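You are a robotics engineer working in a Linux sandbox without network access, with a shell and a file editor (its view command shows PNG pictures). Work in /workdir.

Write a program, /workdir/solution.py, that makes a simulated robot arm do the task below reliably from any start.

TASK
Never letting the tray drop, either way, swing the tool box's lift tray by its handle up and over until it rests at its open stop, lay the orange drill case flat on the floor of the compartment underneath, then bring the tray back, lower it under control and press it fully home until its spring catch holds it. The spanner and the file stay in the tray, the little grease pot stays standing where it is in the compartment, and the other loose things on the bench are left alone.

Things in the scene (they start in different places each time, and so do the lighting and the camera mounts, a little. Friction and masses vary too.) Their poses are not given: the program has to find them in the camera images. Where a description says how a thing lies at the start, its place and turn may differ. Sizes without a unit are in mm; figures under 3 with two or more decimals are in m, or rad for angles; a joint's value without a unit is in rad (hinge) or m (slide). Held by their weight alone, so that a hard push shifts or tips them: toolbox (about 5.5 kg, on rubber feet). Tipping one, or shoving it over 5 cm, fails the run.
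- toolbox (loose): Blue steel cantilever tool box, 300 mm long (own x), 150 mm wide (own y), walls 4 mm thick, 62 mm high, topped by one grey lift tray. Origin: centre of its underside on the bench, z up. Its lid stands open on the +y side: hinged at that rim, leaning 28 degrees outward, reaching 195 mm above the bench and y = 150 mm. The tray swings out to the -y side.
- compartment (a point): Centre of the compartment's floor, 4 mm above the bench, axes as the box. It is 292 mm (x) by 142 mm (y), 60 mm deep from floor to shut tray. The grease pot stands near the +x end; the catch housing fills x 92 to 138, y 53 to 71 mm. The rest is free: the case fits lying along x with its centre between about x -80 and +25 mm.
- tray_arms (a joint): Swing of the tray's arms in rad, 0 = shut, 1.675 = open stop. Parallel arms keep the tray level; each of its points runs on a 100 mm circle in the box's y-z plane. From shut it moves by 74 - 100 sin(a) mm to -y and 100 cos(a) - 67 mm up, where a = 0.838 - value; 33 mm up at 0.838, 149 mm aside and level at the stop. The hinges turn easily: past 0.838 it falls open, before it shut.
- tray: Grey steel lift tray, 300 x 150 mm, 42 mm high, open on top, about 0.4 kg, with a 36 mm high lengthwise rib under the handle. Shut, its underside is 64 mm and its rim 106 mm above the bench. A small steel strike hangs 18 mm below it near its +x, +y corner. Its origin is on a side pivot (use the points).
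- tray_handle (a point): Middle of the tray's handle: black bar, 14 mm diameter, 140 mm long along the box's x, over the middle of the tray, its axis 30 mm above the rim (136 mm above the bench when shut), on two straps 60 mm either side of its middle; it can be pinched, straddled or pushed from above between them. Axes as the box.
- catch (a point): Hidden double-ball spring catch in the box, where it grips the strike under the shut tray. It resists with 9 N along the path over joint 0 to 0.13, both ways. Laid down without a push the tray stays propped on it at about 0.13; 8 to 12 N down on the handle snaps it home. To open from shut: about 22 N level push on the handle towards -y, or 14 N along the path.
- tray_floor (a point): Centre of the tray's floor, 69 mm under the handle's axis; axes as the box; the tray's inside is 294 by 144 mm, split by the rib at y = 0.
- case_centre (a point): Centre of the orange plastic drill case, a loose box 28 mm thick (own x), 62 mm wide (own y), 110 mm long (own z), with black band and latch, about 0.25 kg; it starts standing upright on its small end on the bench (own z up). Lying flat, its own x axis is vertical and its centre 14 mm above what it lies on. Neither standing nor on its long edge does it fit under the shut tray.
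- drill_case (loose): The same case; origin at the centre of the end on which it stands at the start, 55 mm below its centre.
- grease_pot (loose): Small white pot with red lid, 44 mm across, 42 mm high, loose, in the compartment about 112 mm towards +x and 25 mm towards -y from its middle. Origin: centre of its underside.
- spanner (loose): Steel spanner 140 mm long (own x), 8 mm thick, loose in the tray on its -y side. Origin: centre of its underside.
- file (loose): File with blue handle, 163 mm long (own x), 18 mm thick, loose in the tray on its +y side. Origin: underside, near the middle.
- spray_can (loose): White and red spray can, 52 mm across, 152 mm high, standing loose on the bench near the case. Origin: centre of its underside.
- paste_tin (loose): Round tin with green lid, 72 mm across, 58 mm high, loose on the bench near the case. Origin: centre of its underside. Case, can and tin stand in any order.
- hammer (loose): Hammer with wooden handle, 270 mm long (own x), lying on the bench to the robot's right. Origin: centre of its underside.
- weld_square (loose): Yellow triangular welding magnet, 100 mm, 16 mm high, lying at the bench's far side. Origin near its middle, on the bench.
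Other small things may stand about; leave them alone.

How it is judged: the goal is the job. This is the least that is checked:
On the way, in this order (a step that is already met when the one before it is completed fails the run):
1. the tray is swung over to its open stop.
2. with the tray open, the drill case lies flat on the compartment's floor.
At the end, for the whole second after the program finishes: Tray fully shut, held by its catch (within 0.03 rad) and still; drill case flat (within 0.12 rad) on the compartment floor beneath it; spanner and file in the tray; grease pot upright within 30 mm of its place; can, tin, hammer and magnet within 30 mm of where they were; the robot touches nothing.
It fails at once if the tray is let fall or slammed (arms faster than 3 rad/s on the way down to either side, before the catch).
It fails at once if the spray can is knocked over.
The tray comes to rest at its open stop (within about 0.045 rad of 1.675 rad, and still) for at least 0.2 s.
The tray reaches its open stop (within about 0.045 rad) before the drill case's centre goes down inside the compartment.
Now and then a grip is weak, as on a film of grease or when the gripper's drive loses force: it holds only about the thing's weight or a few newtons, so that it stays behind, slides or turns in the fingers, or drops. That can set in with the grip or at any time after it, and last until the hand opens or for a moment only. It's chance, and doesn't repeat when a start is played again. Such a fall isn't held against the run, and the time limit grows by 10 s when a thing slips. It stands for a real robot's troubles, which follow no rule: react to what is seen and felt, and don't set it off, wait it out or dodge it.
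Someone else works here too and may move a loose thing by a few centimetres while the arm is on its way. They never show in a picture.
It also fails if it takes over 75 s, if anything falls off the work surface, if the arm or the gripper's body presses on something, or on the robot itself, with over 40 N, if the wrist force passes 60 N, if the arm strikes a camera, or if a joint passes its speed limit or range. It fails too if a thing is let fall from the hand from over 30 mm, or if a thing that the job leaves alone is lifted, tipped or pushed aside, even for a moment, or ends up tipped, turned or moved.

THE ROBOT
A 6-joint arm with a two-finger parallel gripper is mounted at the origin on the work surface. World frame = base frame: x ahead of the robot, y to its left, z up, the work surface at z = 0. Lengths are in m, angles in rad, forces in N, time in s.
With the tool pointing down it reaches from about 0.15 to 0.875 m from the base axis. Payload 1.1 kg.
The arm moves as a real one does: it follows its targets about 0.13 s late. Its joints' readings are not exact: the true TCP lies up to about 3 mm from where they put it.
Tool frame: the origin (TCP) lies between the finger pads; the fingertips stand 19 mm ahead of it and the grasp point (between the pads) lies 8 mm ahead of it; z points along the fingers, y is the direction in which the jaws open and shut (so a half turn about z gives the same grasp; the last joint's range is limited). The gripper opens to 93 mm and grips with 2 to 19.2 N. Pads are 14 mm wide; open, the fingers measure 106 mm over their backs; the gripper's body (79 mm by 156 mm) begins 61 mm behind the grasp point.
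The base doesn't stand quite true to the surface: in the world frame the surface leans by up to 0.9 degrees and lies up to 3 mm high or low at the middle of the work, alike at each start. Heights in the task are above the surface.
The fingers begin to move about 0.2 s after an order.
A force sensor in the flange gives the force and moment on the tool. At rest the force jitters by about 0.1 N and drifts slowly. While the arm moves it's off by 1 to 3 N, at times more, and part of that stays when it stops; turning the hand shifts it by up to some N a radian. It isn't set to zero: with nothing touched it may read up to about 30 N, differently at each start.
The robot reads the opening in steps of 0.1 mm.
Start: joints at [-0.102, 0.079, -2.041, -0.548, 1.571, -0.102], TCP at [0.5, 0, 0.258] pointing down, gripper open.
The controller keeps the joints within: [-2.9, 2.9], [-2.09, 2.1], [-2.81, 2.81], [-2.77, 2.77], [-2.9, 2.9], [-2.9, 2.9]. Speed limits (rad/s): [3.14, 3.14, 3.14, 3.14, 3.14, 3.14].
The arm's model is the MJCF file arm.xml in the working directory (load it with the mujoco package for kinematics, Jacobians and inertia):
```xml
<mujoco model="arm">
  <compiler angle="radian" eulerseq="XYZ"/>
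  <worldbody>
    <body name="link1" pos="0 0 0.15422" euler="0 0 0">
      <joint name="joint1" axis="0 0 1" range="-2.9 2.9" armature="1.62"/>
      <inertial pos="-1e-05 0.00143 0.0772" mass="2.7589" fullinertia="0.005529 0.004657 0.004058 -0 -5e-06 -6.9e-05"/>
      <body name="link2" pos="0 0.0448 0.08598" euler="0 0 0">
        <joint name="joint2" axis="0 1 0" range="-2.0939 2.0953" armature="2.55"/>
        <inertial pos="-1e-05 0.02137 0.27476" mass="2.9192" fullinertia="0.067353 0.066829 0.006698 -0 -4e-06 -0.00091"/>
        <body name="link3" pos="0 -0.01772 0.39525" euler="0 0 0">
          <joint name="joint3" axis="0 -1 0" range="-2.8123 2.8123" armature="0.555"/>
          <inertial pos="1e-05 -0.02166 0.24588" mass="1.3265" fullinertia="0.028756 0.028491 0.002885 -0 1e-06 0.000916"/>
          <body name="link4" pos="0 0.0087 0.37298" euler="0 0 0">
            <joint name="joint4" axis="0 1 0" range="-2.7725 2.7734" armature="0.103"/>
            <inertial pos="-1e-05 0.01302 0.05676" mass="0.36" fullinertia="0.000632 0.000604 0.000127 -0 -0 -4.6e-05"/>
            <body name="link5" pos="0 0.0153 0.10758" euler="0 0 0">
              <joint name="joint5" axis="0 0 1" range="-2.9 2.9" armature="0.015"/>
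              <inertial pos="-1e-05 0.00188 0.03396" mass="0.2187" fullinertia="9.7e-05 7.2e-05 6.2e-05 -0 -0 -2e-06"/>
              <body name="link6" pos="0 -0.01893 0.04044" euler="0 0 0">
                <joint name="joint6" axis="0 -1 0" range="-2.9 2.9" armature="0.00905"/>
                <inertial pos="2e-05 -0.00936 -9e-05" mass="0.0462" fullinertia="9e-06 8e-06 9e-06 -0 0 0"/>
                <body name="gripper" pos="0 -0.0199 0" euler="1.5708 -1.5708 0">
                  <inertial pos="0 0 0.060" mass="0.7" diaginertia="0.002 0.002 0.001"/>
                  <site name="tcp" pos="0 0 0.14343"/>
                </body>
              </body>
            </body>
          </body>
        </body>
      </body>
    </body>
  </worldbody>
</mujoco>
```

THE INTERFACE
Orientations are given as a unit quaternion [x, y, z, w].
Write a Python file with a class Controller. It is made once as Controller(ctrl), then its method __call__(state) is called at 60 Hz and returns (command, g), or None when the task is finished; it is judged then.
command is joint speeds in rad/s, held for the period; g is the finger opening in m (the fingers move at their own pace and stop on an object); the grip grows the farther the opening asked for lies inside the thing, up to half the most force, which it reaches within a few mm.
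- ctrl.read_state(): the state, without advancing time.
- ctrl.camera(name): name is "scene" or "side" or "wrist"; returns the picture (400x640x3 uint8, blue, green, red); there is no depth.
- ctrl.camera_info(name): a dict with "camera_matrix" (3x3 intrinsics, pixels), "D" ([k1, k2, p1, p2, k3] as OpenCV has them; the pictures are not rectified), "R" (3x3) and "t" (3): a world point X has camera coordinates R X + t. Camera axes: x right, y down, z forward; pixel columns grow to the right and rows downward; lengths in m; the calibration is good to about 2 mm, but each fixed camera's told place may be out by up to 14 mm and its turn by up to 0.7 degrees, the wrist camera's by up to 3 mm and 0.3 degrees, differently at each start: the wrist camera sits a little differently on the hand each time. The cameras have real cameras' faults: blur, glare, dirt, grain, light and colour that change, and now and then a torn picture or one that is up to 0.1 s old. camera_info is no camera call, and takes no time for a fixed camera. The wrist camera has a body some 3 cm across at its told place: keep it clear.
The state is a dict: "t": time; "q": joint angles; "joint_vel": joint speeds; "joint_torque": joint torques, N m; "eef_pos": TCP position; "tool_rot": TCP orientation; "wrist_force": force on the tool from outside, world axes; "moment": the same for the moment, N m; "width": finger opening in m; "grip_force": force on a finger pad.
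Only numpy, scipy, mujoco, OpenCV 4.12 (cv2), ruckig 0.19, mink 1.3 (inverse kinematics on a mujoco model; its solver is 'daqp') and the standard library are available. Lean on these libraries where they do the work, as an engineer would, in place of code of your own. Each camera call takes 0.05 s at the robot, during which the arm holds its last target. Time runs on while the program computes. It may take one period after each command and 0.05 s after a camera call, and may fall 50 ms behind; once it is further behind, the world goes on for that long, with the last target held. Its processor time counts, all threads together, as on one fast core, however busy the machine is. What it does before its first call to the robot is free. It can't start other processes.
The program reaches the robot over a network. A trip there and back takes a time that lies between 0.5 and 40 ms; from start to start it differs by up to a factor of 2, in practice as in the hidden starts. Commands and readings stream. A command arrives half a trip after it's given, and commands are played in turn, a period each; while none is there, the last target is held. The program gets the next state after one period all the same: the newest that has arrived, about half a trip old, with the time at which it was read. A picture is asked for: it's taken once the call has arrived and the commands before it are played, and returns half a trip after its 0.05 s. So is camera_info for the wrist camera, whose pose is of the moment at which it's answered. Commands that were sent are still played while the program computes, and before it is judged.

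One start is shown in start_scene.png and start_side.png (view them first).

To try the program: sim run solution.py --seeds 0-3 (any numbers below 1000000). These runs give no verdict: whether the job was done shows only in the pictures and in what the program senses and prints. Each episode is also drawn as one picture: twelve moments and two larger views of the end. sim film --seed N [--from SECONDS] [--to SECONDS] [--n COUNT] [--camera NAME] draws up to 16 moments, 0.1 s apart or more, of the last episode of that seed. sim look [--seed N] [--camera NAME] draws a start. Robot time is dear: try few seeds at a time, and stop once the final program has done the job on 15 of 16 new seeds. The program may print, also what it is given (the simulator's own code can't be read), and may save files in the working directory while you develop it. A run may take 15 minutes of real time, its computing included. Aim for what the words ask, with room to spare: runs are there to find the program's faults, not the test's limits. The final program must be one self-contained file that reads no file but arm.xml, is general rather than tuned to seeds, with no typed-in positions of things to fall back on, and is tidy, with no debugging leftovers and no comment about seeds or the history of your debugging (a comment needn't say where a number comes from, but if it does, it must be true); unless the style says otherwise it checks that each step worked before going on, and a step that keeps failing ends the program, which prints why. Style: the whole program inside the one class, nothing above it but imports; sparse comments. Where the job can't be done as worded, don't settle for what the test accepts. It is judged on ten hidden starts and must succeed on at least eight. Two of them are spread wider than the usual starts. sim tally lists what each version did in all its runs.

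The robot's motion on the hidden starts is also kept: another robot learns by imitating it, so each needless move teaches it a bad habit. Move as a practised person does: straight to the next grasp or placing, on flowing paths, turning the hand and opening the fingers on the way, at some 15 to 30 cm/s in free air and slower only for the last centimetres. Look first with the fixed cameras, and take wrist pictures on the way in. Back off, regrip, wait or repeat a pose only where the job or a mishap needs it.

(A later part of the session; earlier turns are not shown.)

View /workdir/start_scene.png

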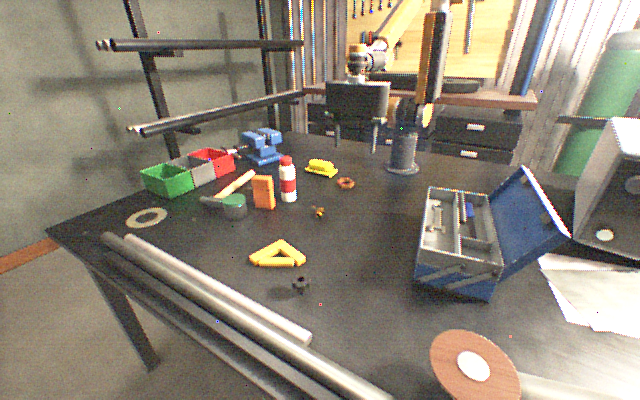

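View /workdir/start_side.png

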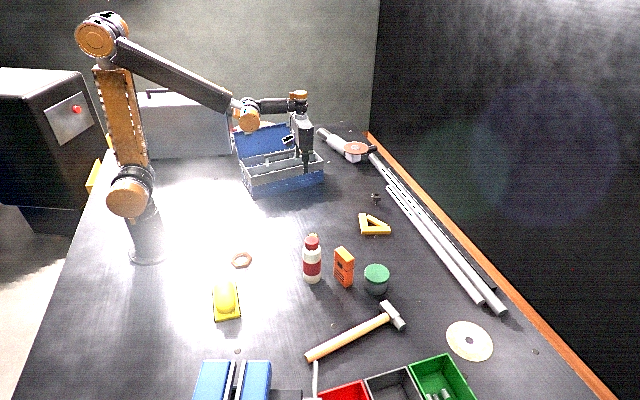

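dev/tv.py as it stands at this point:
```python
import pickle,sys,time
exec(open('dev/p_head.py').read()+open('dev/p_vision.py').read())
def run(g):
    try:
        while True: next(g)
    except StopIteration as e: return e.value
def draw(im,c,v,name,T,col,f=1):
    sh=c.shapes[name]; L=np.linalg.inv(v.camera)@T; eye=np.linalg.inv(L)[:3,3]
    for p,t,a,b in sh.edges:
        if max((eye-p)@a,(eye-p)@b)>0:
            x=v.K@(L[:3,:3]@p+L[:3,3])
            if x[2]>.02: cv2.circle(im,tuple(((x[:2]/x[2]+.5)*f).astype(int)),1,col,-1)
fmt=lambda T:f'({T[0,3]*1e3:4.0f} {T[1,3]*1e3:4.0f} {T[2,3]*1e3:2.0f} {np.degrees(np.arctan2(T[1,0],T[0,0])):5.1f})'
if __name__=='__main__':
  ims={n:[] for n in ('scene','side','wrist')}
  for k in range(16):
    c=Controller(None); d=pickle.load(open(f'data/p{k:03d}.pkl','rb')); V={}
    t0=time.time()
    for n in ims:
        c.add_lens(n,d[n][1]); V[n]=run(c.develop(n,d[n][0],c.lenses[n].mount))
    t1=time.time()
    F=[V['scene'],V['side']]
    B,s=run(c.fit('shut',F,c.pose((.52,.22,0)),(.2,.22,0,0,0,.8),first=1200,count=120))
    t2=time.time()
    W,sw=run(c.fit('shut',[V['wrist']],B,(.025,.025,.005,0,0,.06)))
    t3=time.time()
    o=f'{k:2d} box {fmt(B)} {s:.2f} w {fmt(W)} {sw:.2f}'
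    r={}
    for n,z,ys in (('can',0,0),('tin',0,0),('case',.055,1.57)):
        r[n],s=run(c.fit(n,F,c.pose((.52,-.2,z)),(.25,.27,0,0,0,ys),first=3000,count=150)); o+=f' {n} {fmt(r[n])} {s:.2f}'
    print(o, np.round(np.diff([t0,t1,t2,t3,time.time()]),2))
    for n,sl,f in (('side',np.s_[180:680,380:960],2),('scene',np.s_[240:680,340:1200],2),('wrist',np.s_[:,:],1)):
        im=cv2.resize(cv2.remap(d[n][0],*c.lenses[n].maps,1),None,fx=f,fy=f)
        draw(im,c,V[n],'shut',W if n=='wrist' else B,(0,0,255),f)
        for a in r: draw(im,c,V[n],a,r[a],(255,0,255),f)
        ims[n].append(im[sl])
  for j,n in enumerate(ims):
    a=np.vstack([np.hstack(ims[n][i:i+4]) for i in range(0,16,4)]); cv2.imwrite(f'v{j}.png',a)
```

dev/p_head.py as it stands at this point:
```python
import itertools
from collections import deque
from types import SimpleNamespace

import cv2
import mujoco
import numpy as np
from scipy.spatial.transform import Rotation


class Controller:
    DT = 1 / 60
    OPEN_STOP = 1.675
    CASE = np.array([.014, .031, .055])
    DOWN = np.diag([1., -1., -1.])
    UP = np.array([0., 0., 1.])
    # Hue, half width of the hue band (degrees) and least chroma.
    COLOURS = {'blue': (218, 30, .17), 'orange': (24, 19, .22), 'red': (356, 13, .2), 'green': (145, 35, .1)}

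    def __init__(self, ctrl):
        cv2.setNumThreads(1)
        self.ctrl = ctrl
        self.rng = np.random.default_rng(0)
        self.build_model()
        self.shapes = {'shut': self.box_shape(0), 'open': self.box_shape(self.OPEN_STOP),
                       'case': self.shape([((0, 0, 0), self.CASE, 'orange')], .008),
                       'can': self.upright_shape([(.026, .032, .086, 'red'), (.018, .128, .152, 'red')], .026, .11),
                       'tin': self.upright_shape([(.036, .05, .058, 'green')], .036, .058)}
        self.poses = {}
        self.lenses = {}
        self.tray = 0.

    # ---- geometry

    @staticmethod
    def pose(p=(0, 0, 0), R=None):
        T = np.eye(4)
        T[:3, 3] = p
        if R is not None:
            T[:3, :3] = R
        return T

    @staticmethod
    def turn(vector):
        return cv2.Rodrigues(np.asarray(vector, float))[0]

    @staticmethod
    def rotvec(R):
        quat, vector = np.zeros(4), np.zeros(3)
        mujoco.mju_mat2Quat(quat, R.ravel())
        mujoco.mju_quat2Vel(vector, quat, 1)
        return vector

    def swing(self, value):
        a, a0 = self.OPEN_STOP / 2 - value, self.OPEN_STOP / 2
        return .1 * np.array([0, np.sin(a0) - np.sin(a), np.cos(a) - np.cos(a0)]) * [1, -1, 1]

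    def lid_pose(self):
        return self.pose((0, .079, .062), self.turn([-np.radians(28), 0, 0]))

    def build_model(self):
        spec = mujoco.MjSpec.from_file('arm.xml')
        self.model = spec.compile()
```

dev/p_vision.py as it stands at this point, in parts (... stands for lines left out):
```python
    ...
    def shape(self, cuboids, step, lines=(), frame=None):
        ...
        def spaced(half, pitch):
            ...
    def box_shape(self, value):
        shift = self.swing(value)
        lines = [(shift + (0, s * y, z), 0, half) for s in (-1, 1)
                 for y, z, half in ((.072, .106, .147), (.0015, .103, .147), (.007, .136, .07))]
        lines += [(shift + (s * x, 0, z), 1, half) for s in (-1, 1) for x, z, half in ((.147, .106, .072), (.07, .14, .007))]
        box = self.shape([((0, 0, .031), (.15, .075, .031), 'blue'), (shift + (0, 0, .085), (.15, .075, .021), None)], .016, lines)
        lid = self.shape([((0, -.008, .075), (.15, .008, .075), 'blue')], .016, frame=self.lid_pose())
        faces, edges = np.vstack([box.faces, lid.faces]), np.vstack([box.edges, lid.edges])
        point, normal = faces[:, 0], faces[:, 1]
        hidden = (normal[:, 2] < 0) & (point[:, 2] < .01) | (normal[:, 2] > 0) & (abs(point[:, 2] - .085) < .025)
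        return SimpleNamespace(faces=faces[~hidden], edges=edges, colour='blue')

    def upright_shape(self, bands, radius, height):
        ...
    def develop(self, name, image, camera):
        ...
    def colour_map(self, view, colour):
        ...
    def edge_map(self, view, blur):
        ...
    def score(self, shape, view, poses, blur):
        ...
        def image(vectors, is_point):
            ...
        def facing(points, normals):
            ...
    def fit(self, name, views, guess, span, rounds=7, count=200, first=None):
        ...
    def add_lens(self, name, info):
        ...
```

```bash
cd /workdir; python - <<'E'
import re
s=open('dev/p_head.py').read()
i=s.index('    def build_model')
s=s[:i]+'''    def build_model(self):
        """The arm with rough hulls and the things around it, for kinematics and clearances."""
        spec = mujoco.MjSpec.from_file('arm.xml')
        kind = mujoco.mjtGeom
        finger, hand, arm, held = 1, 2, 4, 8
        spare = {}

        def add(body, name, shape, size, pos=(0, 0, 0), member=0, meets=0, room=0., **more):
            body.add_geom(name=name, type=shape, size=np.resize(size, 3), pos=pos, contype=member,
                          conaffinity=meets, margin=.025, mass=1e-3, **more)
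            spare[name] = room

        gripper, tcp = spec.body('gripper'), spec.site('tcp').pos
        add(gripper, 'body', kind.mjGEOM_BOX, (.04, .078, .041), tcp + (-.017, 0, -.094), hand)
        add(gripper, 'camera', kind.mjGEOM_SPHERE, .022, tcp + (.071, .02, -.123), hand, room=.004)
        add(gripper, 'wrist', kind.mjGEOM_CAPSULE, (.027, .03), tcp + (0, 0, -.175), hand)
        for side in (-1, 1):
            jaw = gripper.add_body(pos=tcp)
            jaw.add_joint(type=mujoco.mjtJoint.mjJNT_SLIDE, axis=(0, side, 0))
            add(jaw, f'pad{side}', kind.mjGEOM_BOX, (.007, .0035, .02), (0, side * .0035, -.001), finger)
            add(jaw, f'stem{side}', kind.mjGEOM_BOX, (.011, .004, .017), (0, side * .004, -.038), finger)
        for name, link, radius, ends, meets in (('forearm', 'link3', .033, (0, -.02, 0, 0, -.02, .34), hand),
                                                ('knuckle', 'link4', .032, (0, -.025, 0, 0, .025, 0), 0),
                                                ('tube', 'link4', .024, (0, .015, 0, 0, .015, .12), 0)):
            add(spec.body(link), name, kind.mjGEOM_CAPSULE, radius, member=arm, meets=meets, room=.005, fromto=ends)
        everything = finger | hand | arm | held
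        add(spec.worldbody, 'bench', kind.mjGEOM_PLANE, 1, (0, 0, -.008), meets=finger)
        add(spec.worldbody, 'clutter', kind.mjGEOM_PLANE, 1, (0, 0, .035), meets=hand | arm)
        things = {name: spec.worldbody.add_body(name=name, mocap=True) for name in ('box', 'tray', 'can', 'tin', 'case')}
        lid = self.lid_pose()
        for name, half, centre in (('front', (.15, .002, .031), (0, -.073, .031)), ('back', (.15, .002, .031), (0, .073, .031)),
                                   ('left', (.005, .075, .031), (-.151, 0, .031)), ('right', (.005, .075, .031), (.151, 0, .031)),
                                   ('catch', (.023, .009, .029), (.115, .062, .033))):
            add(things['box'], name, kind.mjGEOM_BOX, half, centre, meets=everything)
        for name, half, centre in (('lid', (.15, .002, .075), (0, 0, .075)), ('brim', (.15, .01, .012), (0, -.008, .138)),
                                   ('left cheek', (.002, .009, .075), (-.149, -.008, .075)),
                                   ('right cheek', (.002, .009, .075), (.149, -.008, .075))):
            add(things['box'], name, kind.mjGEOM_BOX, half, (lid @ (*centre, 1))[:3], meets=everything,
                quat=Rotation.from_matrix(lid[:3, :3]).as_quat(scalar_first=True))
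        add(things['box'], 'pot', kind.mjGEOM_CYLINDER, (.022, .021), (.112, -.025, .025), meets=everything, room=.008)
        for name, half, centre in (('base', (.15, .075, .0015), (0, 0, .0655)), ('rib', (.15, .002, .02), (0, 0, .085)),
                                   ('near side', (.15, .0015, .021), (0, -.0735, .085)), ('far side', (.15, .0015, .021), (0, .0735, .085)),
                                   ('left end', (.005, .075, .021), (-.152, 0, .085)), ('right end', (.005, .075, .021), (.152, 0, .085)),
                                   ('handle', (.07, .007, .02), (0, 0, .123))):
            add(things['tray'], name, kind.mjGEOM_BOX, half, centre, meets=everything)
        add(things['can'], 'can', kind.mjGEOM_CYLINDER, (.026, .076), (0, 0, .076), meets=everything, room=.01)
        add(things['tin'], 'tin', kind.mjGEOM_CYLINDER, (.036, .029), (0, 0, .029), meets=everything, room=.005)
        add(things['case'], 'case', kind.mjGEOM_BOX, self.CASE, meets=hand | arm, room=-.006)
        add(gripper, 'load', kind.mjGEOM_BOX, self.CASE, tcp + (0, 0, .01), member=held)
        self.model = spec.compile()
        self.model.opt.disableflags |= mujoco.mjtDisableBit.mjDSBL_MIDPHASE
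        self.data = mujoco.MjData(self.model)
        self.spare = np.array([spare[self.model.geom(i).name] for i in range(self.model.ngeom)])

'''
s=s.replace("        self.tray = 0.\n","""        self.tray = 0.
        self.grip = .093
        self.state = None
        self.forces = deque(maxlen=30)
        self.program = self.main()

    def __call__(self, state):
        if self.state is None:
            self.sent = state['q'].copy()
            self.halt(self.sent)
        self.state = state
        self.forces.append(state['wrist_force'])
        try:
            next(self.program)
        except StopIteration:
            return None
        except RuntimeError as reason:
            print('Stopped:', reason)
            return None
        return self.step(), self.grip
""")
open('dev/p_head.py','w').write(s)
v=open('dev/p_vision.py').read()
v=v.replace("""        faces, edges = np.vstack([box.faces, lid.faces]), np.vstack([box.edges, lid.edges])
""","""        faces, edges = np.vstack([box.faces, lid.faces]), np.vstack([box.edges, lid.edges[lid.edges[:, 0, 2] > .09]])
""")
v+='''    def look(self, name):
        before = self.ctrl.read_state()
        image = self.ctrl.camera(name)
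        after = self.ctrl.read_state()
        camera, hand = self.lenses[name].mount, None
        if name == 'wrist':
            span = max(after['t'] - before['t'], .05)
            motion = CubicHermiteSpline([0, span], [before['q'], after['q']], [before['joint_vel'], after['joint_vel']])
            hand = self.forward(motion(span - .05))
            camera = hand @ camera
        view = yield from self.develop(name, image, camera)
        view.hand = hand
        if name == 'wrist':
            for side, (half, low, high) in itertools.product((-1, 1), ((.009, -.022, .021), (.013, -.058, -.02))):
                ys = side * (before['width'] / 2 + np.array([-.002, .009]))
                corners = np.array([(*c, 1) for c in itertools.product((-half, half), ys, (low, high))])
                pixels = corners @ (view.K @ np.linalg.inv(self.lenses[name].mount)[:3]).T
                cv2.fillConvexPoly(view.seen, cv2.convexHull((pixels[:, :2] / pixels[:, 2:]).astype(np.int32)), 0)
        return view

'''
open('dev/p_vision.py','w').write(v)
s=open('dev/p_head.py').read().replace("from scipy.spatial","from scipy.interpolate import CubicHermiteSpline\nfrom scipy.spatial")
open('dev/p_head.py','w').write(s)
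E
cat > dev/p_motion.py <<'E'
    # ---- kinematics and motion: paths are lists of (joints, seconds), played through a smoothing filter

    def forward(self, q):
        self.data.qpos[:6] = q
        mujoco.mj_kinematics(self.model, self.data)
        return self.pose(self.data.site_xpos[0], self.data.site_xmat[0].reshape(3, 3))

    def jacobian(self):
        J = np.zeros((6, self.model.nv))
        mujoco.mj_comPos(self.model, self.data)
        mujoco.mj_jacSite(self.model, self.data, J[:3], J[3:], 0)
        return J[:, :6]

    def inverse(self, T, q=None):
        """Joints for a tool pose, or None. Without a seed: elbow up, last joint within its range."""
        fresh = q is None
        if fresh:
            azimuth = np.arctan2(T[1, 3], T[0, 3])
            level = self.turn(np.cross(T[:3, 2], -self.UP)) @ T[:3, 0]
            q = np.array([azimuth - .1, .3, -2., -.7, 1.57, azimuth - np.arctan2(level[1], level[0])])
        for _ in range(20):
            now = self.forward(q)
            error = np.concatenate([T[:3, 3] - now[:3, 3], self.rotvec(T[:3, :3] @ now[:3, :3].T)])
            if abs(error).max() < 1e-4:
                if fresh:
                    q[5] = (q[5] + np.pi) % (2 * np.pi) - np.pi
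                within = (abs(q) < self.model.jnt_range[:6, 1] - .08).all() and .3 < q[4] < 2.8 and q[2] < -.35
                return q if within else None
            J = self.jacobian()
            change = np.linalg.solve(J.T @ J + 1e-6 * np.eye(6), J.T @ error)
            q = q + change / max(1, abs(change).max() / .5)
        return None

    def clearance(self, qs, width, load=None):
        """Least room, less each thing's own allowance, over some joint positions."""
        model, data = self.model, self.data
        poses = dict(self.poses, tray=self.poses['box'] @ self.pose(self.swing(self.tray)))
        if load is not None:
            poses.pop('case', None)
            geom = model.geom('load')
            geom.pos = model.site_pos[0] + load[:3, 3]
            mujoco.mju_mat2Quat(geom.quat, load[:3, :3].ravel())
        model.geom('load').contype = 0 if load is None else 8
        for i, name in enumerate(('box', 'tray', 'can', 'tin', 'case')):
            T = poses.get(name, self.pose((0, 0, -1)))
            data.mocap_pos[i] = T[:3, 3]
            mujoco.mju_mat2Quat(data.mocap_quat[i], T[:3, :3].ravel())
        data.qpos[6:] = width / 2
        least = .03
        for q in qs:
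            data.qpos[:6] = q
            mujoco.mj_kinematics(model, data)
            mujoco.mj_collision(model, data)
            if data.ncon:
                least = min(least, (data.contact.dist - self.spare[data.contact.geom].sum(1)).min())
        return least

    def trace(self, q, poses, speeds, seeds=None):
        path, last = [], self.forward(q)
        for i, (T, speed) in enumerate(zip(poses, np.broadcast_to(speeds, len(poses)))):
            new = self.inverse(T, q if seeds is None else seeds[i])
            if new is None:
                return None
            seconds = max(np.linalg.norm(T[:3, 3] - last[:3, 3]) / speed, abs(new - q).max() / 1.9,
                          np.linalg.norm(self.rotvec(T[:3, :3] @ last[:3, :3].T)) / 1.7, 1e-4)
            path.append((new, seconds))
            q, last = new, T
        return path

    def line(self, q, T, speed, end_speed=None):
        start = self.forward(q)
        shift, spin = T[:3, 3] - start[:3, 3], self.rotvec(T[:3, :3] @ start[:3, :3].T)
        us = np.linspace(0, 1, 3 + int(np.linalg.norm(shift) / .015))[1:]
        poses = [self.pose(start[:3, 3] + u * shift, self.turn(u * spin) @ start[:3, :3]) for u in us]
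        path = self.trace(q, poses, np.linspace(speed, end_speed or speed, len(us)))
        if path is None:
            raise RuntimeError('a pose is out of reach')
        return path

    def arc(self, q, goal, leave, arrive, width, load=None, end_speed=.15):
        """The lowest clear curve from q to goal that sets off along leave and comes in against arrive."""
        a, b = self.forward(q)[:3, 3], self.forward(goal)[:3, 3]
        length = np.linalg.norm(b - a)
        us = np.linspace(0, 1, 8 + int(length / .03))[1:, None]
        turned = np.clip((us - .08) / .84, 0, 1)
        seeds = q + (goal - q) * (turned + turned * turned * (3 - 2 * turned)) / 2
        frames = [self.forward(seed)[:3, :3] for seed in seeds]
        needed = min(.018, self.clearance([q, goal], width, load) - .002)
        best, best_room = None, -np.inf
        for early, late in ((0, 0), (.04, 0), (0, .04), (.05, .05), (.11, .03), (.03, .11), (.11, .11), (.19, .1), (.1, .19), (.22, .22)):
            c = a + leave * min(.06, .3 * length) + early * self.UP
            d = b + arrive * min(.05, .3 * length) + late * self.UP
            points = (1 - us) ** 3 * a + 3 * (1 - us) ** 2 * us * c + 3 * (1 - us) * us ** 2 * d + us ** 3 * b
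            left = np.linalg.norm(points - b, axis=1)
            path = self.trace(q, [self.pose(*pR) for pR in zip(points, frames)], np.minimum(.28, end_speed + 1.5 * left), seeds)
            if path is not None:
                away = np.minimum(left, np.linalg.norm(points - a, axis=1))
                room = min(self.clearance([p[0]], width, load) - min(.018, needed + .12 * far) for p, far in zip(path, away))
                if room > best_room:
                    best, best_room = path, room
                if room >= 0:
                    break
            yield
        if best_room < -.012:
            raise RuntimeError('no clear path')
        return best

    def halt(self, q=None):
        self.lead = (self.state['q'] if q is None else q).copy()
        self.path = deque()
        self.trail = deque([self.lead] * len(self.SMOOTH), maxlen=len(self.SMOOTH))

    def follow(self, *paths):
        self.path = deque(itertools.chain(*paths))

    def shift(self, vector):
        self.forward(self.sent)
        change = np.linalg.solve(self.jacobian(), np.concatenate([vector, np.zeros(3)]))
        self.lead = self.lead + change
        self.path = deque((q + change, seconds) for q, seconds in self.path)
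        self.trail = deque((q + change for q in self.trail), maxlen=len(self.SMOOTH))

    def step(self):
        left = self.DT
        while self.path and left > 0:
            q, seconds = self.path.popleft()
            used = min(left, seconds)
            self.lead = self.lead + (q - self.lead) * used / seconds
            left -= used
            if used < seconds:
                self.path.appendleft((q, seconds - used))
        self.trail.append(self.lead)
        speed = (self.SMOOTH @ np.array(self.trail) - self.sent) / self.DT
        speed /= max(1, abs(speed).max() / 2.4)
        self.sent = self.sent + speed * self.DT
        return speed

    def moving(self):
        return bool(self.path) or abs(self.lead - self.sent).max() > 1e-4 or abs(self.state['joint_vel']).max() > .04

    def hand(self):
        return self.forward(self.state['q'])

    def force(self, count=3):
        return np.mean(list(self.forces)[-count:], axis=0)

    def pause(self, seconds):
        until = self.state['t'] + seconds
        while self.state['t'] < until:
            yield

E
sed -i 's/^    UP = np.array.*/&\n    SMOOTH = np.convolve(np.ones(13), np.ones(7)) \/ 91/' dev/p_head.py
cat > dev/p_task.py <<'E'
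    # ---- the job

    def main(self):
        yield from self.survey()
        B = self.poses['box']; R=B[:3,:3]
        H = B @ self.pose((0, 0, .136), self.DOWN)
        self.grip=.05
        hover=self.pose(.04*self.UP)@H
        path = yield from self.arc(self.lead, self.inverse(self.pose(.07*self.UP)@H), np.zeros(3), self.UP, .05)
        self.follow(path, self.line(path[-1][0],hover,.1))
        while np.linalg.norm(self.hand()[:3,3]-H[:3,3])>.085: yield
        v=yield from self.look('wrist')
        B,s=yield from self.fit('shut',[v],B,(.02,.02,.01,0,0,.04))
        self.poses['box']=B; R=B[:3,:3]
        H = B @ self.pose((0, 0, .136), self.DOWN)
        self.follow(self.line(self.lead,H,.08))
        while self.moving(): yield
        f0=self.force(6); self.note('tare',f0)
        self.grip=0.
        yield from self.pause(1.)
        vs=np.linspace(0,1.675,35)
        self.follow(self.trace(self.lead,[self.pose(R@self.swing(v))@H for v in vs],np.interp(vs,[0,.15,.3,1.3,1.55,1.675],[.05,.05,.15,.15,.03,.02])))
        while self.moving(): yield
        yield from self.pause(.5)
        self.grip=.05
        yield from self.pause(1.)
        v=yield from self.look('wrist')
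        yield from self.fit('open',[v],B,(.02,.02,.01,0,0,.04))
        self.grip=0.
        yield from self.pause(1.)
        vs=np.linspace(1.675,-.015,35)
        self.follow(self.trace(self.lead,[self.pose(R@self.swing(v))@H for v in vs],np.interp(vs,[0,.15,.35,1.3,1.675],[.02,.03,.15,.15,.1])))
        while self.moving(): yield
        yield from self.pause(.5)
        self.grip=.05
        yield from self.pause(1.)
        v=yield from self.look('wrist')
        yield from self.fit('shut',[v],B,(.02,.02,.01,0,0,.04))

    def survey(self):
        for name in ('scene', 'side', 'wrist'):
            self.add_lens(name, self.ctrl.camera_info(name))
        self.lenses['wrist'].mount = np.linalg.inv(self.forward(self.ctrl.read_state()['q'])) @ self.lenses['wrist'].mount
        views = []
        for name in ('scene', 'side', 'wrist'):
            views.append((yield from self.look(name)))
        box, score = yield from self.fit('shut', views[:2], self.pose((.52, .2, 0)), (.2, .27, 0, 0, 0, .8), first=1400, count=120)
        box, score = yield from self.fit('shut', views[2:], box, (.03, .03, .008, 0, 0, .05))
        self.poses['box'] = box

E
cat > dev/wrap.py <<'E'


import pickle, time, os
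Base = Controller
class Controller(Base):
    def __init__(s, ctrl):
        k = len([f for f in os.listdir('logs')])
        s.f = open(f'logs/{k:03d}.pkl', 'wb'); print('LOG', k)
        s.maxdt = 0
        super().__init__(ctrl)
    def note(s, *a):
        print(f"{s.state['t']:.2f}", *[np.round(x, 4) if isinstance(x, (np.ndarray, float)) else x for x in a])
    def __call__(s, st):
        t = time.process_time()
        r = super().__call__(st)
        pickle.dump(('st', st, s.sent, s.grip, s.poses.get('box'), time.process_time() - t), s.f); s.f.flush()
        return r
    def develop(s, name, image, camera):
        s.nv = getattr(s, 'nv', -1) + 1; k = s.nv
        pickle.dump(('im', k, name, image, camera, s.state['t'], s.ctrl.camera_info('scene' if name == 'wrist' else name), s.state['width']), s.f)
        v = yield from super().develop(name, image, camera)
        v.k = k
        return v
    def fit(s, name, views, guess, span, *a, **k):
        T, sc = yield from super().fit(name, views, guess, span, *a, **k)
        pickle.dump(('fit', name, [(v.k, v.camera) for v in views], T, sc, guess, span), s.f)
        if VERBOSE: print(f"{s.state['t']:.2f} fit {name} {[v.name + str(v.k) for v in views]} p={np.round(T[:3,3]*1e3).astype(int)} rv={np.round(np.degrees(s.rotvec(T[:3,:3])),1)} d={np.round((T[:3,3]-guess[:3,3])*1e3).astype(int)} s={sc:.2f}")
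        return T, sc
def traced(name):
    f = getattr(Base, name)
    def g(s, *a, **k):
        s.note('>', name, *[x for x in a if isinstance(x, (int, float, str))])
        r = yield from f(s, *a, **k)
        s.note('<', name, r if isinstance(r, (bool, float, str, np.bool_)) else '')
        return r
    setattr(Controller, name, g)
for n in 'take_handle swing_tray pick place find_case find_things plan_grasp move_tray stow_case'.split():
    if hasattr(Base, n): traced(n)
VERBOSE = True
E
cat > dev/mk.sh <<'E'
cat dev/p_head.py dev/p_vision.py dev/p_motion.py dev/p_task.py > dev/full.py
cat dev/full.py dev/wrap.py > dbg.py
E
cat > dev/lg.py <<'E'
import pickle,sys,numpy as np
def load(k):
    out=[]
    with open(f'logs/{int(k):03d}.pkl','rb') as f:
        try:
            while True: out.append(pickle.load(f))
        except Exception: pass
    return out
if __name__=='__main__':
    exec(open('dev/full.py').read()); c=Controller(None)
    L=[r for r in load(sys.argv[1]) if r[0]=='st']; a,b,n=float(sys.argv[2]),float(sys.argv[3]),int(sys.argv[4])
    L=[r for r in L if a<=r[1]['t']<=b and r[4] is not None]; f0=np.mean([r[1]['wrist_force'] for r in L[:5]],0)
    for i in range(0,len(L),n):
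        _,st,q,g,B,dt=L[i]; Bi=np.linalg.inv(B); p=(Bi@c.forward(st['q']))[:3,3]*1e3; pc=(Bi@c.forward(q))[:3,3]*1e3
        f=B[:3,:3].T@(np.mean([r[1]['wrist_force'] for r in L[i:i+n]],0)-f0)
        print(f"{st['t']:6.2f} p {p[0]:6.1f} {p[1]:6.1f} {p[2]:6.1f} cmd-p {pc[0]-p[0]:5.1f} {pc[1]-p[1]:5.1f} {pc[2]-p[2]:5.1f} F {f[0]:5.1f} {f[1]:5.1f} {f[2]:5.1f} g {g*1e3:4.0f} w {st['width']*1e3:5.1f} gf {st['grip_force']:4.1f} cpu {max(r[5] for r in L[i:i+n])*1e3:.0f}")
E
mkdir -p logs; sh dev/mk.sh; python -c "
exec(open('dev/full.py').read()); c=Controller(None); print(c.swing(.838),c.swing(1.675), c.inverse(c.pose((.5,0,.258),c.DOWN)))" && sim run dbg.py --seeds 1 && python dev/lg.py 0 2.5 20 5
```

```text
[ 0.         -0.07434721  0.03306775] [ 0.         -0.14859443  0.        ] [-0.10234671  0.07775358 -2.03989924 -0.54685797  1.57079268 -0.10235037]
seed 1: ran (15.69 s)
  peaks (forces smoothed over 0.04 s; joint_speed as a share of its limit): {'wrist_N': 21.84, 'joint_speed': 0.17}
  printed:
    LOG 0
    1.34 fit shut ['scene0', 'side1'] p=[570 128   0] rv=[ 0.   0.  16.2] d=[ 50 -72   0] s=5.78
    1.69 fit shut ['wrist2'] p=[555 133  -5] rv=[ 0.   0.  16.1] d=[-15   6  -5] s=1.82
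    3.08 fit shut ['wrist3'] p=[558 133  -3] rv=[ 0.   0.  15.9] d=[ 3 -1  1] s=1.94
    3.92 tare [ 2.0838 -4.4803 -2.9762]
    9.19 fit open ['wrist4'] p=[578 138   1] rv=[ 0.   0.  15.6] d=[20  5  4] s=0.87
    14.38 fit shut ['wrist5'] p=[562 133  -1] rv=[ 0.   0.  15.8] d=[5 1 2] s=1.00
seed 1 drawn, picture: /workdir/pics/film_18_1.png
1 run
  2.51 p  -10.9  -14.3  230.4 cmd-p   9.2  12.0 -18.8 F   0.0   0.0   0.0 g   50 w  49.9 gf  0.0 cpu 0
  2.59 p   -4.8   -6.5  220.8 cmd-p   4.6   6.1 -19.1 F   0.0  -1.1   0.0 g   50 w  49.9 gf  0.0 cpu 16
  2.74 p    0.1   -0.9  205.4 cmd-p  -0.1   0.9 -12.5 F  -0.5  -1.1   0.6 g   50 w  49.9 gf  0.0 cpu 6
  2.83 p    1.2   -0.6  200.3 cmd-p  -1.1   0.5 -15.4 F  -0.0  -1.0   0.1 g   50 w  49.9 gf  0.0 cpu 5
  2.91 p    1.2   -0.5  192.8 cmd-p  -1.2   0.5 -13.8 F  -1.0  -1.2  -0.1 g   50 w  49.9 gf  0.0 cpu 4
  2.99 p    0.8   -0.4  184.9 cmd-p  -0.8   0.4  -8.5 F  -0.5  -1.4  -0.6 g   50 w  49.9 gf  0.0 cpu 3
  3.08 p   -1.9    1.1  178.2 cmd-p  -0.5   0.4  -3.5 F  -0.2  -1.2  -0.7 g   50 w  49.9 gf  0.0 cpu 1
  3.16 p   -1.9    1.1  176.0 cmd-p  -0.5   0.3  -2.1 F   0.2  -1.3  -0.5 g   50 w  49.9 gf  0.0 cpu 0
  3.24 p   -1.6    1.2  175.6 cmd-p  -0.6   0.1  -4.7 F   0.1  -0.9  -0.2 g   50 w  49.9 gf  0.0 cpu 0
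  3.33 p   -1.2    1.2  174.4 cmd-p  -0.5  -0.1  -9.0 F  -0.6  -1.0  -0.1 g   50 w  49.9 gf  0.0 cpu 0
  3.41 p   -1.0    1.2  170.8 cmd-p  -0.4  -0.3 -12.0 F   0.2  -1.3   0.5 g   50 w  49.9 gf  0.0 cpu 0
  3.49 p   -0.8    1.1  164.8 cmd-p  -0.2  -0.5 -12.6 F  -0.7  -1.0  -0.7 g   50 w  49.9 gf  0.0 cpu 1
  3.58 p   -0.5    1.1  157.9 cmd-p  -0.0  -0.8 -12.3 F   0.1  -1.3  -1.3 g   50 w  49.9 gf  0.0 cpu 0
  3.66 p   -0.2    1.1  151.1 cmd-p  -0.0  -0.9 -11.0 F  -0.2  -1.1  -1.0 g   50 w  49.9 gf  0.0 cpu 0
  3.74 p    0.1    1.0  144.7 cmd-p  -0.2  -1.0  -7.8 F   0.3  -0.9  -0.7 g   50 w  49.9 gf  0.0 cpu 0
  3.83 p    0.3    0.8  139.8 cmd-p  -0.3  -0.8  -3.7 F  -0.3  -0.9  -0.8 g   50 w  49.9 gf  0.0 cpu 0
  3.91 p    0.4    0.5  137.3 cmd-p  -0.4  -0.5  -1.3 F  -0.4  -1.0  -0.4 g   50 w  49.9 gf  0.0 cpu 0
  3.99 p    0.6    0.2  136.7 cmd-p  -0.6  -0.2  -0.7 F  -0.3  -0.9  -0.1 g    0 w  49.9 gf  0.0 cpu 0
  4.08 p    0.8    0.1  136.8 cmd-p  -0.8  -0.1  -0.8 F  -0.2  -0.9  -0.2 g    0 w  49.9 gf  0.0 cpu 0
  4.16 p    0.8    0.0  136.8 cmd-p  -0.8  -0.0  -0.8 F  -0.2  -1.0  -0.2 g    0 w  47.9 gf  0.0 cpu 0
  4.24 p    0.8   -0.1  136.9 cmd-p  -0.8   0.1  -0.9 F   0.3  -1.6  -0.6 g    0 w  29.4 gf  0.0 cpu 0
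  4.33 p    0.7   -1.0  136.9 cmd-p  -0.7   1.0  -0.9 F   0.8  -3.1  -1.8 g    0 w  13.6 gf  9.6 cpu 0
  4.41 p    0.7   -1.1  136.9 cmd-p  -0.7   1.1  -0.9 F   0.6  -3.0  -1.7 g    0 w  13.6 gf  9.6 cpu 0
  4.49 p    0.7   -1.1  136.8 cmd-p  -0.7   1.1  -0.8 F   0.6  -2.9  -1.9 g    0 w  13.6 gf  9.6 cpu 0
  4.58 p    0.7   -1.1  136.9 cmd-p  -0.7   1.1  -0.9 F   0.6  -2.9  -1.9 g    0 w  13.6 gf  9.6 cpu 0
  4.66 p    0.8   -1.1  136.9 cmd-p  -0.8   1.1  -0.9 F   0.5  -3.0  -1.8 g    0 w  13.6 gf  9.6 cpu 1
  4.74 p    0.8   -1.1  136.9 cmd-p  -0.8   1.1  -0.9 F   0.2  -2.9  -0.6 g    0 w  13.6 gf  9.6 cpu 0
  4.83 p    0.8   -1.1  136.9 cmd-p  -0.8   1.1  -0.9 F   0.2  -2.8  -0.6 g    0 w  13.6 gf  9.6 cpu 1
  4.91 p    0.8   -1.1  136.9 cmd-p  -0.8   1.1  -0.9 F   0.2  -2.8  -0.6 g    0 w  13.6 gf  9.6 cpu 3
  4.99 p    0.8   -1.1  136.8 cmd-p  -0.8   0.9  -0.6 F   0.1  -2.8  -0.5 g    0 w  13.6 gf  9.6 cpu 1
  5.08 p    0.7   -1.1  136.8 cmd-p  -0.7  -0.2   0.6 F   0.5  -2.4  -0.0 g    0 w  13.6 gf  9.6 cpu 0
  5.16 p    0.7   -1.2  136.8 cmd-p  -0.7  -2.4   2.8 F   4.5  -0.5  -1.5 g    0 w  13.6 gf  9.6 cpu 0
  5.24 p    0.5   -1.3  137.1 cmd-p  -0.5  -5.2   5.4 F  11.0   2.0  -9.1 g    0 w  13.6 gf  9.6 cpu 0
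  5.33 p    0.3   -2.3  138.3 cmd-p  -0.3  -7.8   7.3 F  14.7   4.4 -14.2 g    0 w  13.6 gf  9.6 cpu 1
  5.41 p    0.0   -3.8  139.9 cmd-p   0.0 -11.7   9.7 F  13.2   5.7 -12.0 g    0 w  13.6 gf  9.6 cpu 0
  5.49 p    0.2   -7.8  143.6 cmd-p  -0.1 -15.9  11.1 F   4.0   4.4  -0.5 g    0 w  13.6 gf  9.6 cpu 0
  5.58 p    0.2  -14.2  149.1 cmd-p  -0.1 -19.9  10.9 F   0.9   7.2   1.2 g    0 w  13.6 gf  9.6 cpu 0
  5.66 p    0.2  -22.1  154.6 cmd-p  -0.1 -23.7   9.7 F  -4.2   8.5   5.6 g    0 w  13.6 gf  9.6 cpu 0
  5.74 p    0.2  -32.2  160.1 cmd-p  -0.2 -25.7   7.0 F  -9.7   9.1  11.1 g    0 w  13.6 gf  9.6 cpu 0
  5.83 p    0.3  -43.8  164.9 cmd-p  -0.2 -26.4   3.5 F -13.1   7.3  15.1 g    0 w  13.6 gf  9.6 cpu 0
  5.91 p    0.5  -57.2  168.3 cmd-p  -0.4 -25.5  -0.2 F -13.3   4.1  13.3 g    0 w  13.6 gf  9.6 cpu 0
  5.99 p    0.3  -71.2  170.1 cmd-p  -0.2 -23.7  -3.8 F -10.3   0.0  11.1 g    0 w  13.6 gf  9.6 cpu 0
  6.08 p    0.2  -84.9  169.9 cmd-p  -0.1 -21.9  -6.9 F  -8.5  -1.3  10.3 g    0 w  13.6 gf  9.6 cpu 0
  6.16 p    0.0  -98.2  167.9 cmd-p   0.0 -19.3  -9.1 F  -7.4  -2.9   8.5 g    0 w  13.6 gf  9.6 cpu 0
  6.24 p   -0.1 -110.5  164.4 cmd-p   0.1 -15.3  -9.9 F  -5.3  -4.7   6.6 g    0 w  13.6 gf  9.6 cpu 0
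  6.33 p   -0.3 -121.0  159.9 cmd-p   0.3 -10.5  -9.0 F  -3.9  -5.4   3.8 g    0 w  13.6 gf  9.6 cpu 0
  6.41 p   -0.3 -129.0  155.5 cmd-p   0.3  -6.3  -7.3 F  -1.2  -6.0   2.8 g    0 w  13.6 gf  9.6 cpu 0
  6.49 p   -0.4 -134.5  151.9 cmd-p   0.4  -3.4  -5.7 F  -0.7  -6.5   2.0 g    0 w  13.6 gf  9.6 cpu 0
  6.58 p   -0.4 -138.1  149.2 cmd-p   0.4  -1.8  -4.7 F  -0.6  -6.3   1.7 g    0 w  13.6 gf  9.6 cpu 0
  6.66 p   -0.4 -140.7  147.1 cmd-p   0.4  -0.9  -4.1 F  -1.0  -6.9   1.9 g    0 w  13.6 gf  9.6 cpu 0
  6.74 p   -0.4 -142.7  145.4 cmd-p   0.4  -0.4  -3.8 F  -0.5  -6.7   1.2 g    0 w  13.6 gf  9.6 cpu 1
  6.83 p   -0.4 -144.3  143.9 cmd-p   0.4  -0.1  -3.6 F  -0.1  -6.4   0.8 g    0 w  13.6 gf  9.6 cpu 0
  6.91 p   -0.4 -145.9  142.5 cmd-p   0.4   0.1  -3.5 F  -0.2  -6.4   0.9 g    0 w  13.6 gf  9.6 cpu 0
  6.99 p   -0.5 -147.3  141.1 cmd-p   0.4   0.3  -3.4 F   0.2  -7.0   0.7 g    0 w  13.6 gf  9.6 cpu 0
  7.08 p   -0.4 -148.5  139.7 cmd-p   0.4   0.6  -3.0 F   0.1  -6.8   0.8 g    0 w  13.6 gf  9.6 cpu 0
  7.16 p   -0.5 -149.7  138.6 cmd-p   0.4   1.2  -2.4 F  -1.6  -5.4   2.7 g    0 w  13.6 gf  9.6 cpu 0
  7.24 p   -0.3 -150.1  138.0 cmd-p   0.3   1.5  -2.0 F  -5.5  -3.7   7.1 g    0 w  13.6 gf  9.6 cpu 0
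  7.33 p   -0.2 -150.2  138.0 cmd-p   0.2   1.6  -2.0 F  -6.6  -3.2   7.9 g    0 w  13.6 gf  9.6 cpu 1
  7.41 p   -0.2 -150.1  138.0 cmd-p   0.2   1.5  -2.0 F  -6.9  -3.2   8.0 g    0 w  13.6 gf  9.6 cpu 0
  7.49 p   -0.2 -150.2  138.0 cmd-p   0.2   1.6  -2.0 F  -7.0  -3.1   7.9 g    0 w  13.6 gf  9.6 cpu 0
  7.58 p   -0.2 -150.2  138.0 cmd-p   0.2   1.6  -2.0 F  -6.9  -3.0   7.9 g    0 w  13.6 gf  9.6 cpu 0
  7.66 p   -0.2 -150.2  138.0 cmd-p   0.2   1.6  -2.0 F  -7.0  -3.0   7.9 g    0 w  13.6 gf  9.6 cpu 0
  7.74 p   -0.2 -150.2  138.0 cmd-p   0.2   1.6  -2.0 F  -6.9  -3.1   7.9 g   50 w  13.6 gf  9.6 cpu 0
  7.83 p   -0.2 -150.1  138.0 cmd-p   0.2   1.5  -2.0 F  -6.9  -3.1   7.9 g   50 w  13.6 gf  9.6 cpu 0
  7.91 p   -0.2 -150.2  138.0 cmd-p   0.2   1.6  -2.0 F  -3.1  -2.3   3.9 g   50 w  13.6 gf  9.6 cpu 0
  7.99 p    0.0 -149.2  137.3 cmd-p  -0.0   0.6  -1.3 F  -0.2  -1.1   0.2 g   50 w  21.7 gf  0.0 cpu 0
  8.07 p   -0.2 -149.2  136.2 cmd-p   0.2   0.6  -0.2 F  -0.1  -1.2   0.1 g   50 w  41.9 gf  0.0 cpu 0
  8.16 p   -0.2 -149.1  136.0 cmd-p   0.2   0.5   0.0 F   0.0  -1.1   0.0 g   50 w  48.6 gf  0.0 cpu 0
  8.24 p   -0.1 -148.9  136.0 cmd-p   0.1   0.3   0.0 F  -0.3  -1.1   0.1 g   50 w  49.7 gf  0.0 cpu 0
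  8.32 p    0.0 -148.7  136.0 cmd-p  -0.0   0.1  -0.0 F  -0.2  -1.3   0.1 g   50 w  49.9 gf  0.0 cpu 0
  8.41 p    0.2 -148.7  136.2 cmd-p  -0.3   0.1  -0.2 F  -0.2  -1.2  -0.1 g   50 w  49.9 gf  0.0 cpu 1
  8.49 p    0.4 -148.7  136.3 cmd-p  -0.4   0.1  -0.3 F  -0.3  -1.2  -0.1 g   50 w  49.9 gf  0.0 cpu 0
  8.57 p    0.5 -148.7  136.4 cmd-p  -0.5   0.1  -0.4 F  -0.3  -1.2  -0.1 g   50 w  49.9 gf  0.0 cpu 0
  8.66 p    0.5 -148.7  136.4 cmd-p  -0.6   0.1  -0.5 F  -0.4  -1.2  -0.1 g   50 w  49.9 gf  0.0 cpu 16
  8.81 p    0.6 -148.7  136.5 cmd-p  -0.7   0.1  -0.5 F  -0.4  -1.1  -0.0 g   50 w  49.9 gf  0.0 cpu 7
  8.89 p    0.6 -148.7  136.5 cmd-p  -0.6   0.1  -0.5 F  -0.5  -1.1  -0.0 g   50 w  49.9 gf  0.0 cpu 5
  8.97 p    0.6 -148.7  136.6 cmd-p  -0.7   0.1  -0.6 F  -0.4  -1.1  -0.1 g   50 w  49.9 gf  0.0 cpu 2
  9.06 p    0.7 -148.7  136.6 cmd-p  -0.7   0.1  -0.6 F  -0.5  -1.1  -0.1 g   50 w  49.9 gf  0.0 cpu 3
  9.14 p    0.7 -148.7  136.6 cmd-p  -0.7   0.1  -0.6 F  -0.3  -1.1  -0.0 g   50 w  49.9 gf  0.0 cpu 4
  9.22 p    0.7 -148.7  136.6 cmd-p  -0.7   0.1  -0.6 F  -0.4  -1.0  -0.0 g    0 w  49.9 gf  0.0 cpu 0
  9.31 p    0.7 -148.7  136.6 cmd-p  -0.7   0.1  -0.6 F  -0.5  -1.2  -0.0 g    0 w  49.9 gf  0.0 cpu 1
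  9.39 p    0.7 -148.7  136.5 cmd-p  -0.7   0.1  -0.5 F  -0.4  -1.1  -0.1 g    0 w  49.9 gf  0.0 cpu 0
  9.47 p    0.7 -148.7  136.6 cmd-p  -0.7   0.1  -0.6 F  -0.4  -1.1  -0.0 g    0 w  38.0 gf  0.0 cpu 0
  9.56 p    0.6 -148.9  136.6 cmd-p  -0.6   0.3  -0.6 F   0.3  -4.6  -1.4 g    0 w  15.5 gf  4.1 cpu 0
  9.64 p    0.6 -149.9  136.8 cmd-p  -0.7   1.3  -0.8 F  -0.5  -5.5  -0.9 g    0 w  13.1 gf  9.6 cpu 0
  9.72 p    0.6 -149.9  136.7 cmd-p  -0.6   1.3  -0.7 F  -0.5  -5.6  -0.8 g    0 w  13.1 gf  9.6 cpu 0
  9.81 p    0.6 -149.8  136.7 cmd-p  -0.7   1.3  -0.7 F  -0.6  -5.5  -0.8 g    0 w  13.1 gf  9.6 cpu 0
  9.89 p    0.7 -149.8  136.8 cmd-p  -0.7   1.2  -0.8 F  -0.6  -5.6  -0.7 g    0 w  13.1 gf  9.6 cpu 1
  9.97 p    0.6 -149.8  136.8 cmd-p  -0.7   1.2  -0.8 F  -0.6  -5.6  -0.9 g    0 w  13.1 gf  9.6 cpu 0
 10.06 p    0.7 -149.8  136.8 cmd-p  -0.7   1.2  -0.8 F  -0.6  -5.5  -0.7 g    0 w  13.1 gf  9.6 cpu 0
 10.14 p    0.7 -149.8  136.8 cmd-p  -0.7   1.3  -0.8 F  -0.6  -5.5  -0.8 g    0 w  13.1 gf  9.6 cpu 2
 10.22 p    0.7 -149.8  136.8 cmd-p  -0.7   1.4  -0.6 F  -0.5  -5.5  -0.9 g    0 w  13.1 gf  9.6 cpu 0
 10.31 p    0.7 -149.8  136.8 cmd-p  -0.7   2.9   0.9 F  -0.4  -5.6  -0.8 g    0 w  13.1 gf  9.6 cpu 0
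 10.39 p    0.6 -149.8  136.8 cmd-p  -0.6   7.2   4.9 F   1.7  -7.8  -1.6 g    0 w  13.1 gf  9.6 cpu 0
 10.47 p    0.6 -148.3  138.4 cmd-p  -0.5  12.8   9.2 F   0.3  -8.6  -2.5 g    0 w  13.1 gf  9.6 cpu 1
 10.56 p    0.7 -143.8  142.7 cmd-p  -0.6  17.4  11.1 F  -0.9  -8.7  -2.2 g    0 w  13.1 gf  9.6 cpu 0
 10.64 p    0.7 -136.6  148.7 cmd-p  -0.6  20.8  10.7 F  -3.3  -8.5   0.0 g    0 w  13.1 gf  9.6 cpu 0
 10.72 p    0.8 -127.3  154.8 cmd-p  -0.7  23.0   9.1 F  -4.4  -6.6   0.9 g    0 w  13.1 gf  9.5 cpu 0
 10.81 p    0.9 -116.6  160.3 cmd-p  -0.8  24.3   6.5 F  -5.7  -5.4   2.7 g    0 w  13.1 gf  9.5 cpu 0
 10.89 p    1.0 -104.8  164.7 cmd-p  -0.9  24.9   3.7 F  -5.6  -4.9   4.0 g    0 w  13.1 gf  9.5 cpu 0
 10.97 p    1.1  -92.3  167.5 cmd-p  -1.0  24.8   0.8 F  -6.9  -4.5   4.6 g    0 w  13.1 gf  9.4 cpu 0
 11.06 p    1.2  -79.3  168.7 cmd-p  -1.1  24.1  -2.1 F  -6.3  -2.7   4.3 g    0 w  13.1 gf  9.4 cpu 0
 11.14 p    1.3  -66.1  168.3 cmd-p  -1.2  22.8  -4.7 F  -3.6  -1.7   1.8 g    0 w  13.1 gf  9.4 cpu 0
 11.22 p    1.2  -53.0  166.2 cmd-p  -1.2  20.8  -6.9 F   4.4  -2.5  -6.7 g    0 w  13.1 gf  9.7 cpu 0
 11.31 p    1.2  -41.1  162.7 cmd-p  -1.1  17.6  -7.8 F   8.1  -3.3  -9.7 g    0 w  13.1 gf  9.9 cpu 0
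 11.39 p    1.2  -31.0  158.4 cmd-p  -1.2  13.4  -7.0 F  10.0  -5.9 -12.5 g    0 w  13.1 gf 10.0 cpu 0
 11.47 p    1.3  -23.4  154.2 cmd-p  -1.3   9.4  -5.4 F  11.0  -7.1 -12.9 g    0 w  13.1 gf 10.0 cpu 0
 11.56 p    1.4  -18.4  150.9 cmd-p  -1.4   6.7  -3.9 F  10.9  -7.1 -12.6 g    0 w  13.1 gf 10.0 cpu 0
 11.64 p    1.4  -15.2  148.5 cmd-p  -1.5   5.4  -3.0 F  10.8  -7.9 -12.6 g    0 w  13.1 gf 10.0 cpu 0
 11.72 p    1.5  -13.0  146.8 cmd-p  -1.5   4.9  -2.8 F  11.1  -7.8 -12.2 g    0 w  13.1 gf 10.0 cpu 0
 11.81 p    1.5  -11.3  145.3 cmd-p  -1.6   4.7  -2.7 F  10.4  -7.9 -11.3 g    0 w  13.1 gf 10.0 cpu 0
 11.89 p    1.6   -9.9  144.1 cmd-p  -1.7   4.8  -2.9 F   7.1  -9.4  -6.8 g    0 w  13.1 gf  9.9 cpu 0
 11.97 p    1.8   -9.2  143.4 cmd-p  -1.8   5.4  -3.5 F   4.1 -11.3  -3.5 g    0 w  13.1 gf  9.8 cpu 1
 12.06 p    1.8   -8.5  142.8 cmd-p  -1.9   6.0  -4.1 F   2.2 -11.4  -1.7 g    0 w  13.1 gf  9.7 cpu 0
 12.14 p    1.9   -7.6  141.8 cmd-p  -1.9   6.2  -4.4 F   2.4 -10.5  -2.0 g    0 w  13.1 gf  9.7 cpu 0
 12.22 p    1.9   -6.1  140.5 cmd-p  -1.9   5.9  -4.3 F   6.8  -8.6  -7.0 g    0 w  13.1 gf  9.8 cpu 0
 12.31 p    1.7   -3.9  138.4 cmd-p  -1.7   4.4  -3.0 F  12.9  -7.3 -13.9 g    0 w  13.1 gf 10.0 cpu 0
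 12.39 p    1.7   -1.9  136.3 cmd-p  -1.7   2.9  -1.3 F  12.1  -7.5 -12.5 g    0 w  13.1 gf 10.1 cpu 0
 12.47 p    1.7   -1.3  135.5 cmd-p  -1.8   2.3  -0.6 F  10.8  -7.7 -11.0 g    0 w  13.1 gf 10.0 cpu 0
 12.56 p    1.8   -1.1  135.4 cmd-p  -1.8   2.1  -0.5 F  10.7  -7.8 -10.8 g    0 w  13.1 gf 10.0 cpu 0
 12.64 p    1.8   -1.1  135.4 cmd-p  -1.8   2.1  -0.5 F  10.5  -7.8 -10.7 g    0 w  13.1 gf 10.0 cpu 0
 12.72 p    1.8   -1.1  135.4 cmd-p  -1.8   2.1  -0.5 F  10.5  -7.8 -10.8 g    0 w  13.1 gf 10.0 cpu 0
 12.81 p    1.8   -1.1  135.4 cmd-p  -1.8   2.1  -0.5 F  10.5  -7.7 -10.8 g    0 w  13.1 gf 10.0 cpu 0
 12.89 p    1.8   -1.1  135.3 cmd-p  -1.8   2.1  -0.5 F  10.5  -7.9 -10.8 g    0 w  13.1 gf 10.0 cpu 0
 12.97 p    1.8   -1.1  135.3 cmd-p  -1.8   2.1  -0.5 F  10.5  -7.8 -10.8 g   50 w  13.1 gf 10.0 cpu 0
 13.06 p    1.8   -1.1  135.4 cmd-p  -1.8   2.1  -0.5 F  10.5  -7.7 -10.7 g   50 w  13.1 gf 10.0 cpu 0
 13.14 p    1.7   -1.1  135.4 cmd-p  -1.7   2.1  -0.5 F   0.4  -1.9  -0.6 g   50 w  13.6 gf  3.0 cpu 0
 13.22 p    1.4    0.9  135.0 cmd-p  -1.4   0.1  -0.1 F   0.1  -1.1  -0.1 g   50 w  29.3 gf  0.0 cpu 0
 13.31 p    1.1    1.5  134.9 cmd-p  -1.1  -0.5  -0.0 F   0.2  -1.1  -0.1 g   50 w  45.9 gf  0.0 cpu 1
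 13.39 p    1.0    1.7  135.1 cmd-p  -1.0  -0.7  -0.3 F  -0.0  -1.4  -0.2 g   50 w  49.3 gf  0.0 cpu 0
 13.47 p    0.9    1.7  135.3 cmd-p  -0.9  -0.7  -0.5 F   0.0  -1.2   0.0 g   50 w  49.8 gf  0.0 cpu 0
 13.56 p    0.9    1.6  135.5 cmd-p  -0.9  -0.6  -0.6 F   0.2  -1.3   0.0 g   50 w  49.9 gf  0.0 cpu 0
 13.64 p    0.8    1.6  135.5 cmd-p  -0.8  -0.6  -0.6 F   0.1  -1.3  -0.1 g   50 w  49.9 gf  0.0 cpu 0
 13.72 p    0.8    1.6  135.6 cmd-p  -0.8  -0.6  -0.7 F   0.2  -1.2  -0.2 g   50 w  49.9 gf  0.0 cpu 0
 13.81 p    0.8    1.6  135.6 cmd-p  -0.8  -0.6  -0.7 F   0.2  -1.2  -0.3 g   50 w  49.9 gf  0.0 cpu 0
 13.89 p    0.8    1.6  135.6 cmd-p  -0.8  -0.6  -0.7 F   0.2  -1.2  -0.3 g   50 w  49.9 gf  0.0 cpu 19
 14.03 p    0.7    1.5  135.6 cmd-p  -0.7  -0.5  -0.7 F   0.2  -1.1  -0.2 g   50 w  49.9 gf  0.0 cpu 10
 14.12 p    0.7    1.5  135.6 cmd-p  -0.7  -0.6  -0.7 F   0.2  -1.2  -0.2 g   50 w  49.9 gf  0.0 cpu 4
 14.20 p    0.7    1.5  135.6 cmd-p  -0.8  -0.5  -0.7 F   0.2  -1.2  -0.3 g   50 w  49.9 gf  0.0 cpu 2
 14.28 p    0.7    1.6  135.6 cmd-p  -0.7  -0.6  -0.7 F   0.2  -1.2  -0.2 g   50 w  49.9 gf  0.0 cpu 3
 14.37 p    0.7    1.6  135.6 cmd-p  -0.7  -0.6  -0.7 F   0.1  -1.2  -0.3 g   50 w  49.9 gf  0.0 cpu 2
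```

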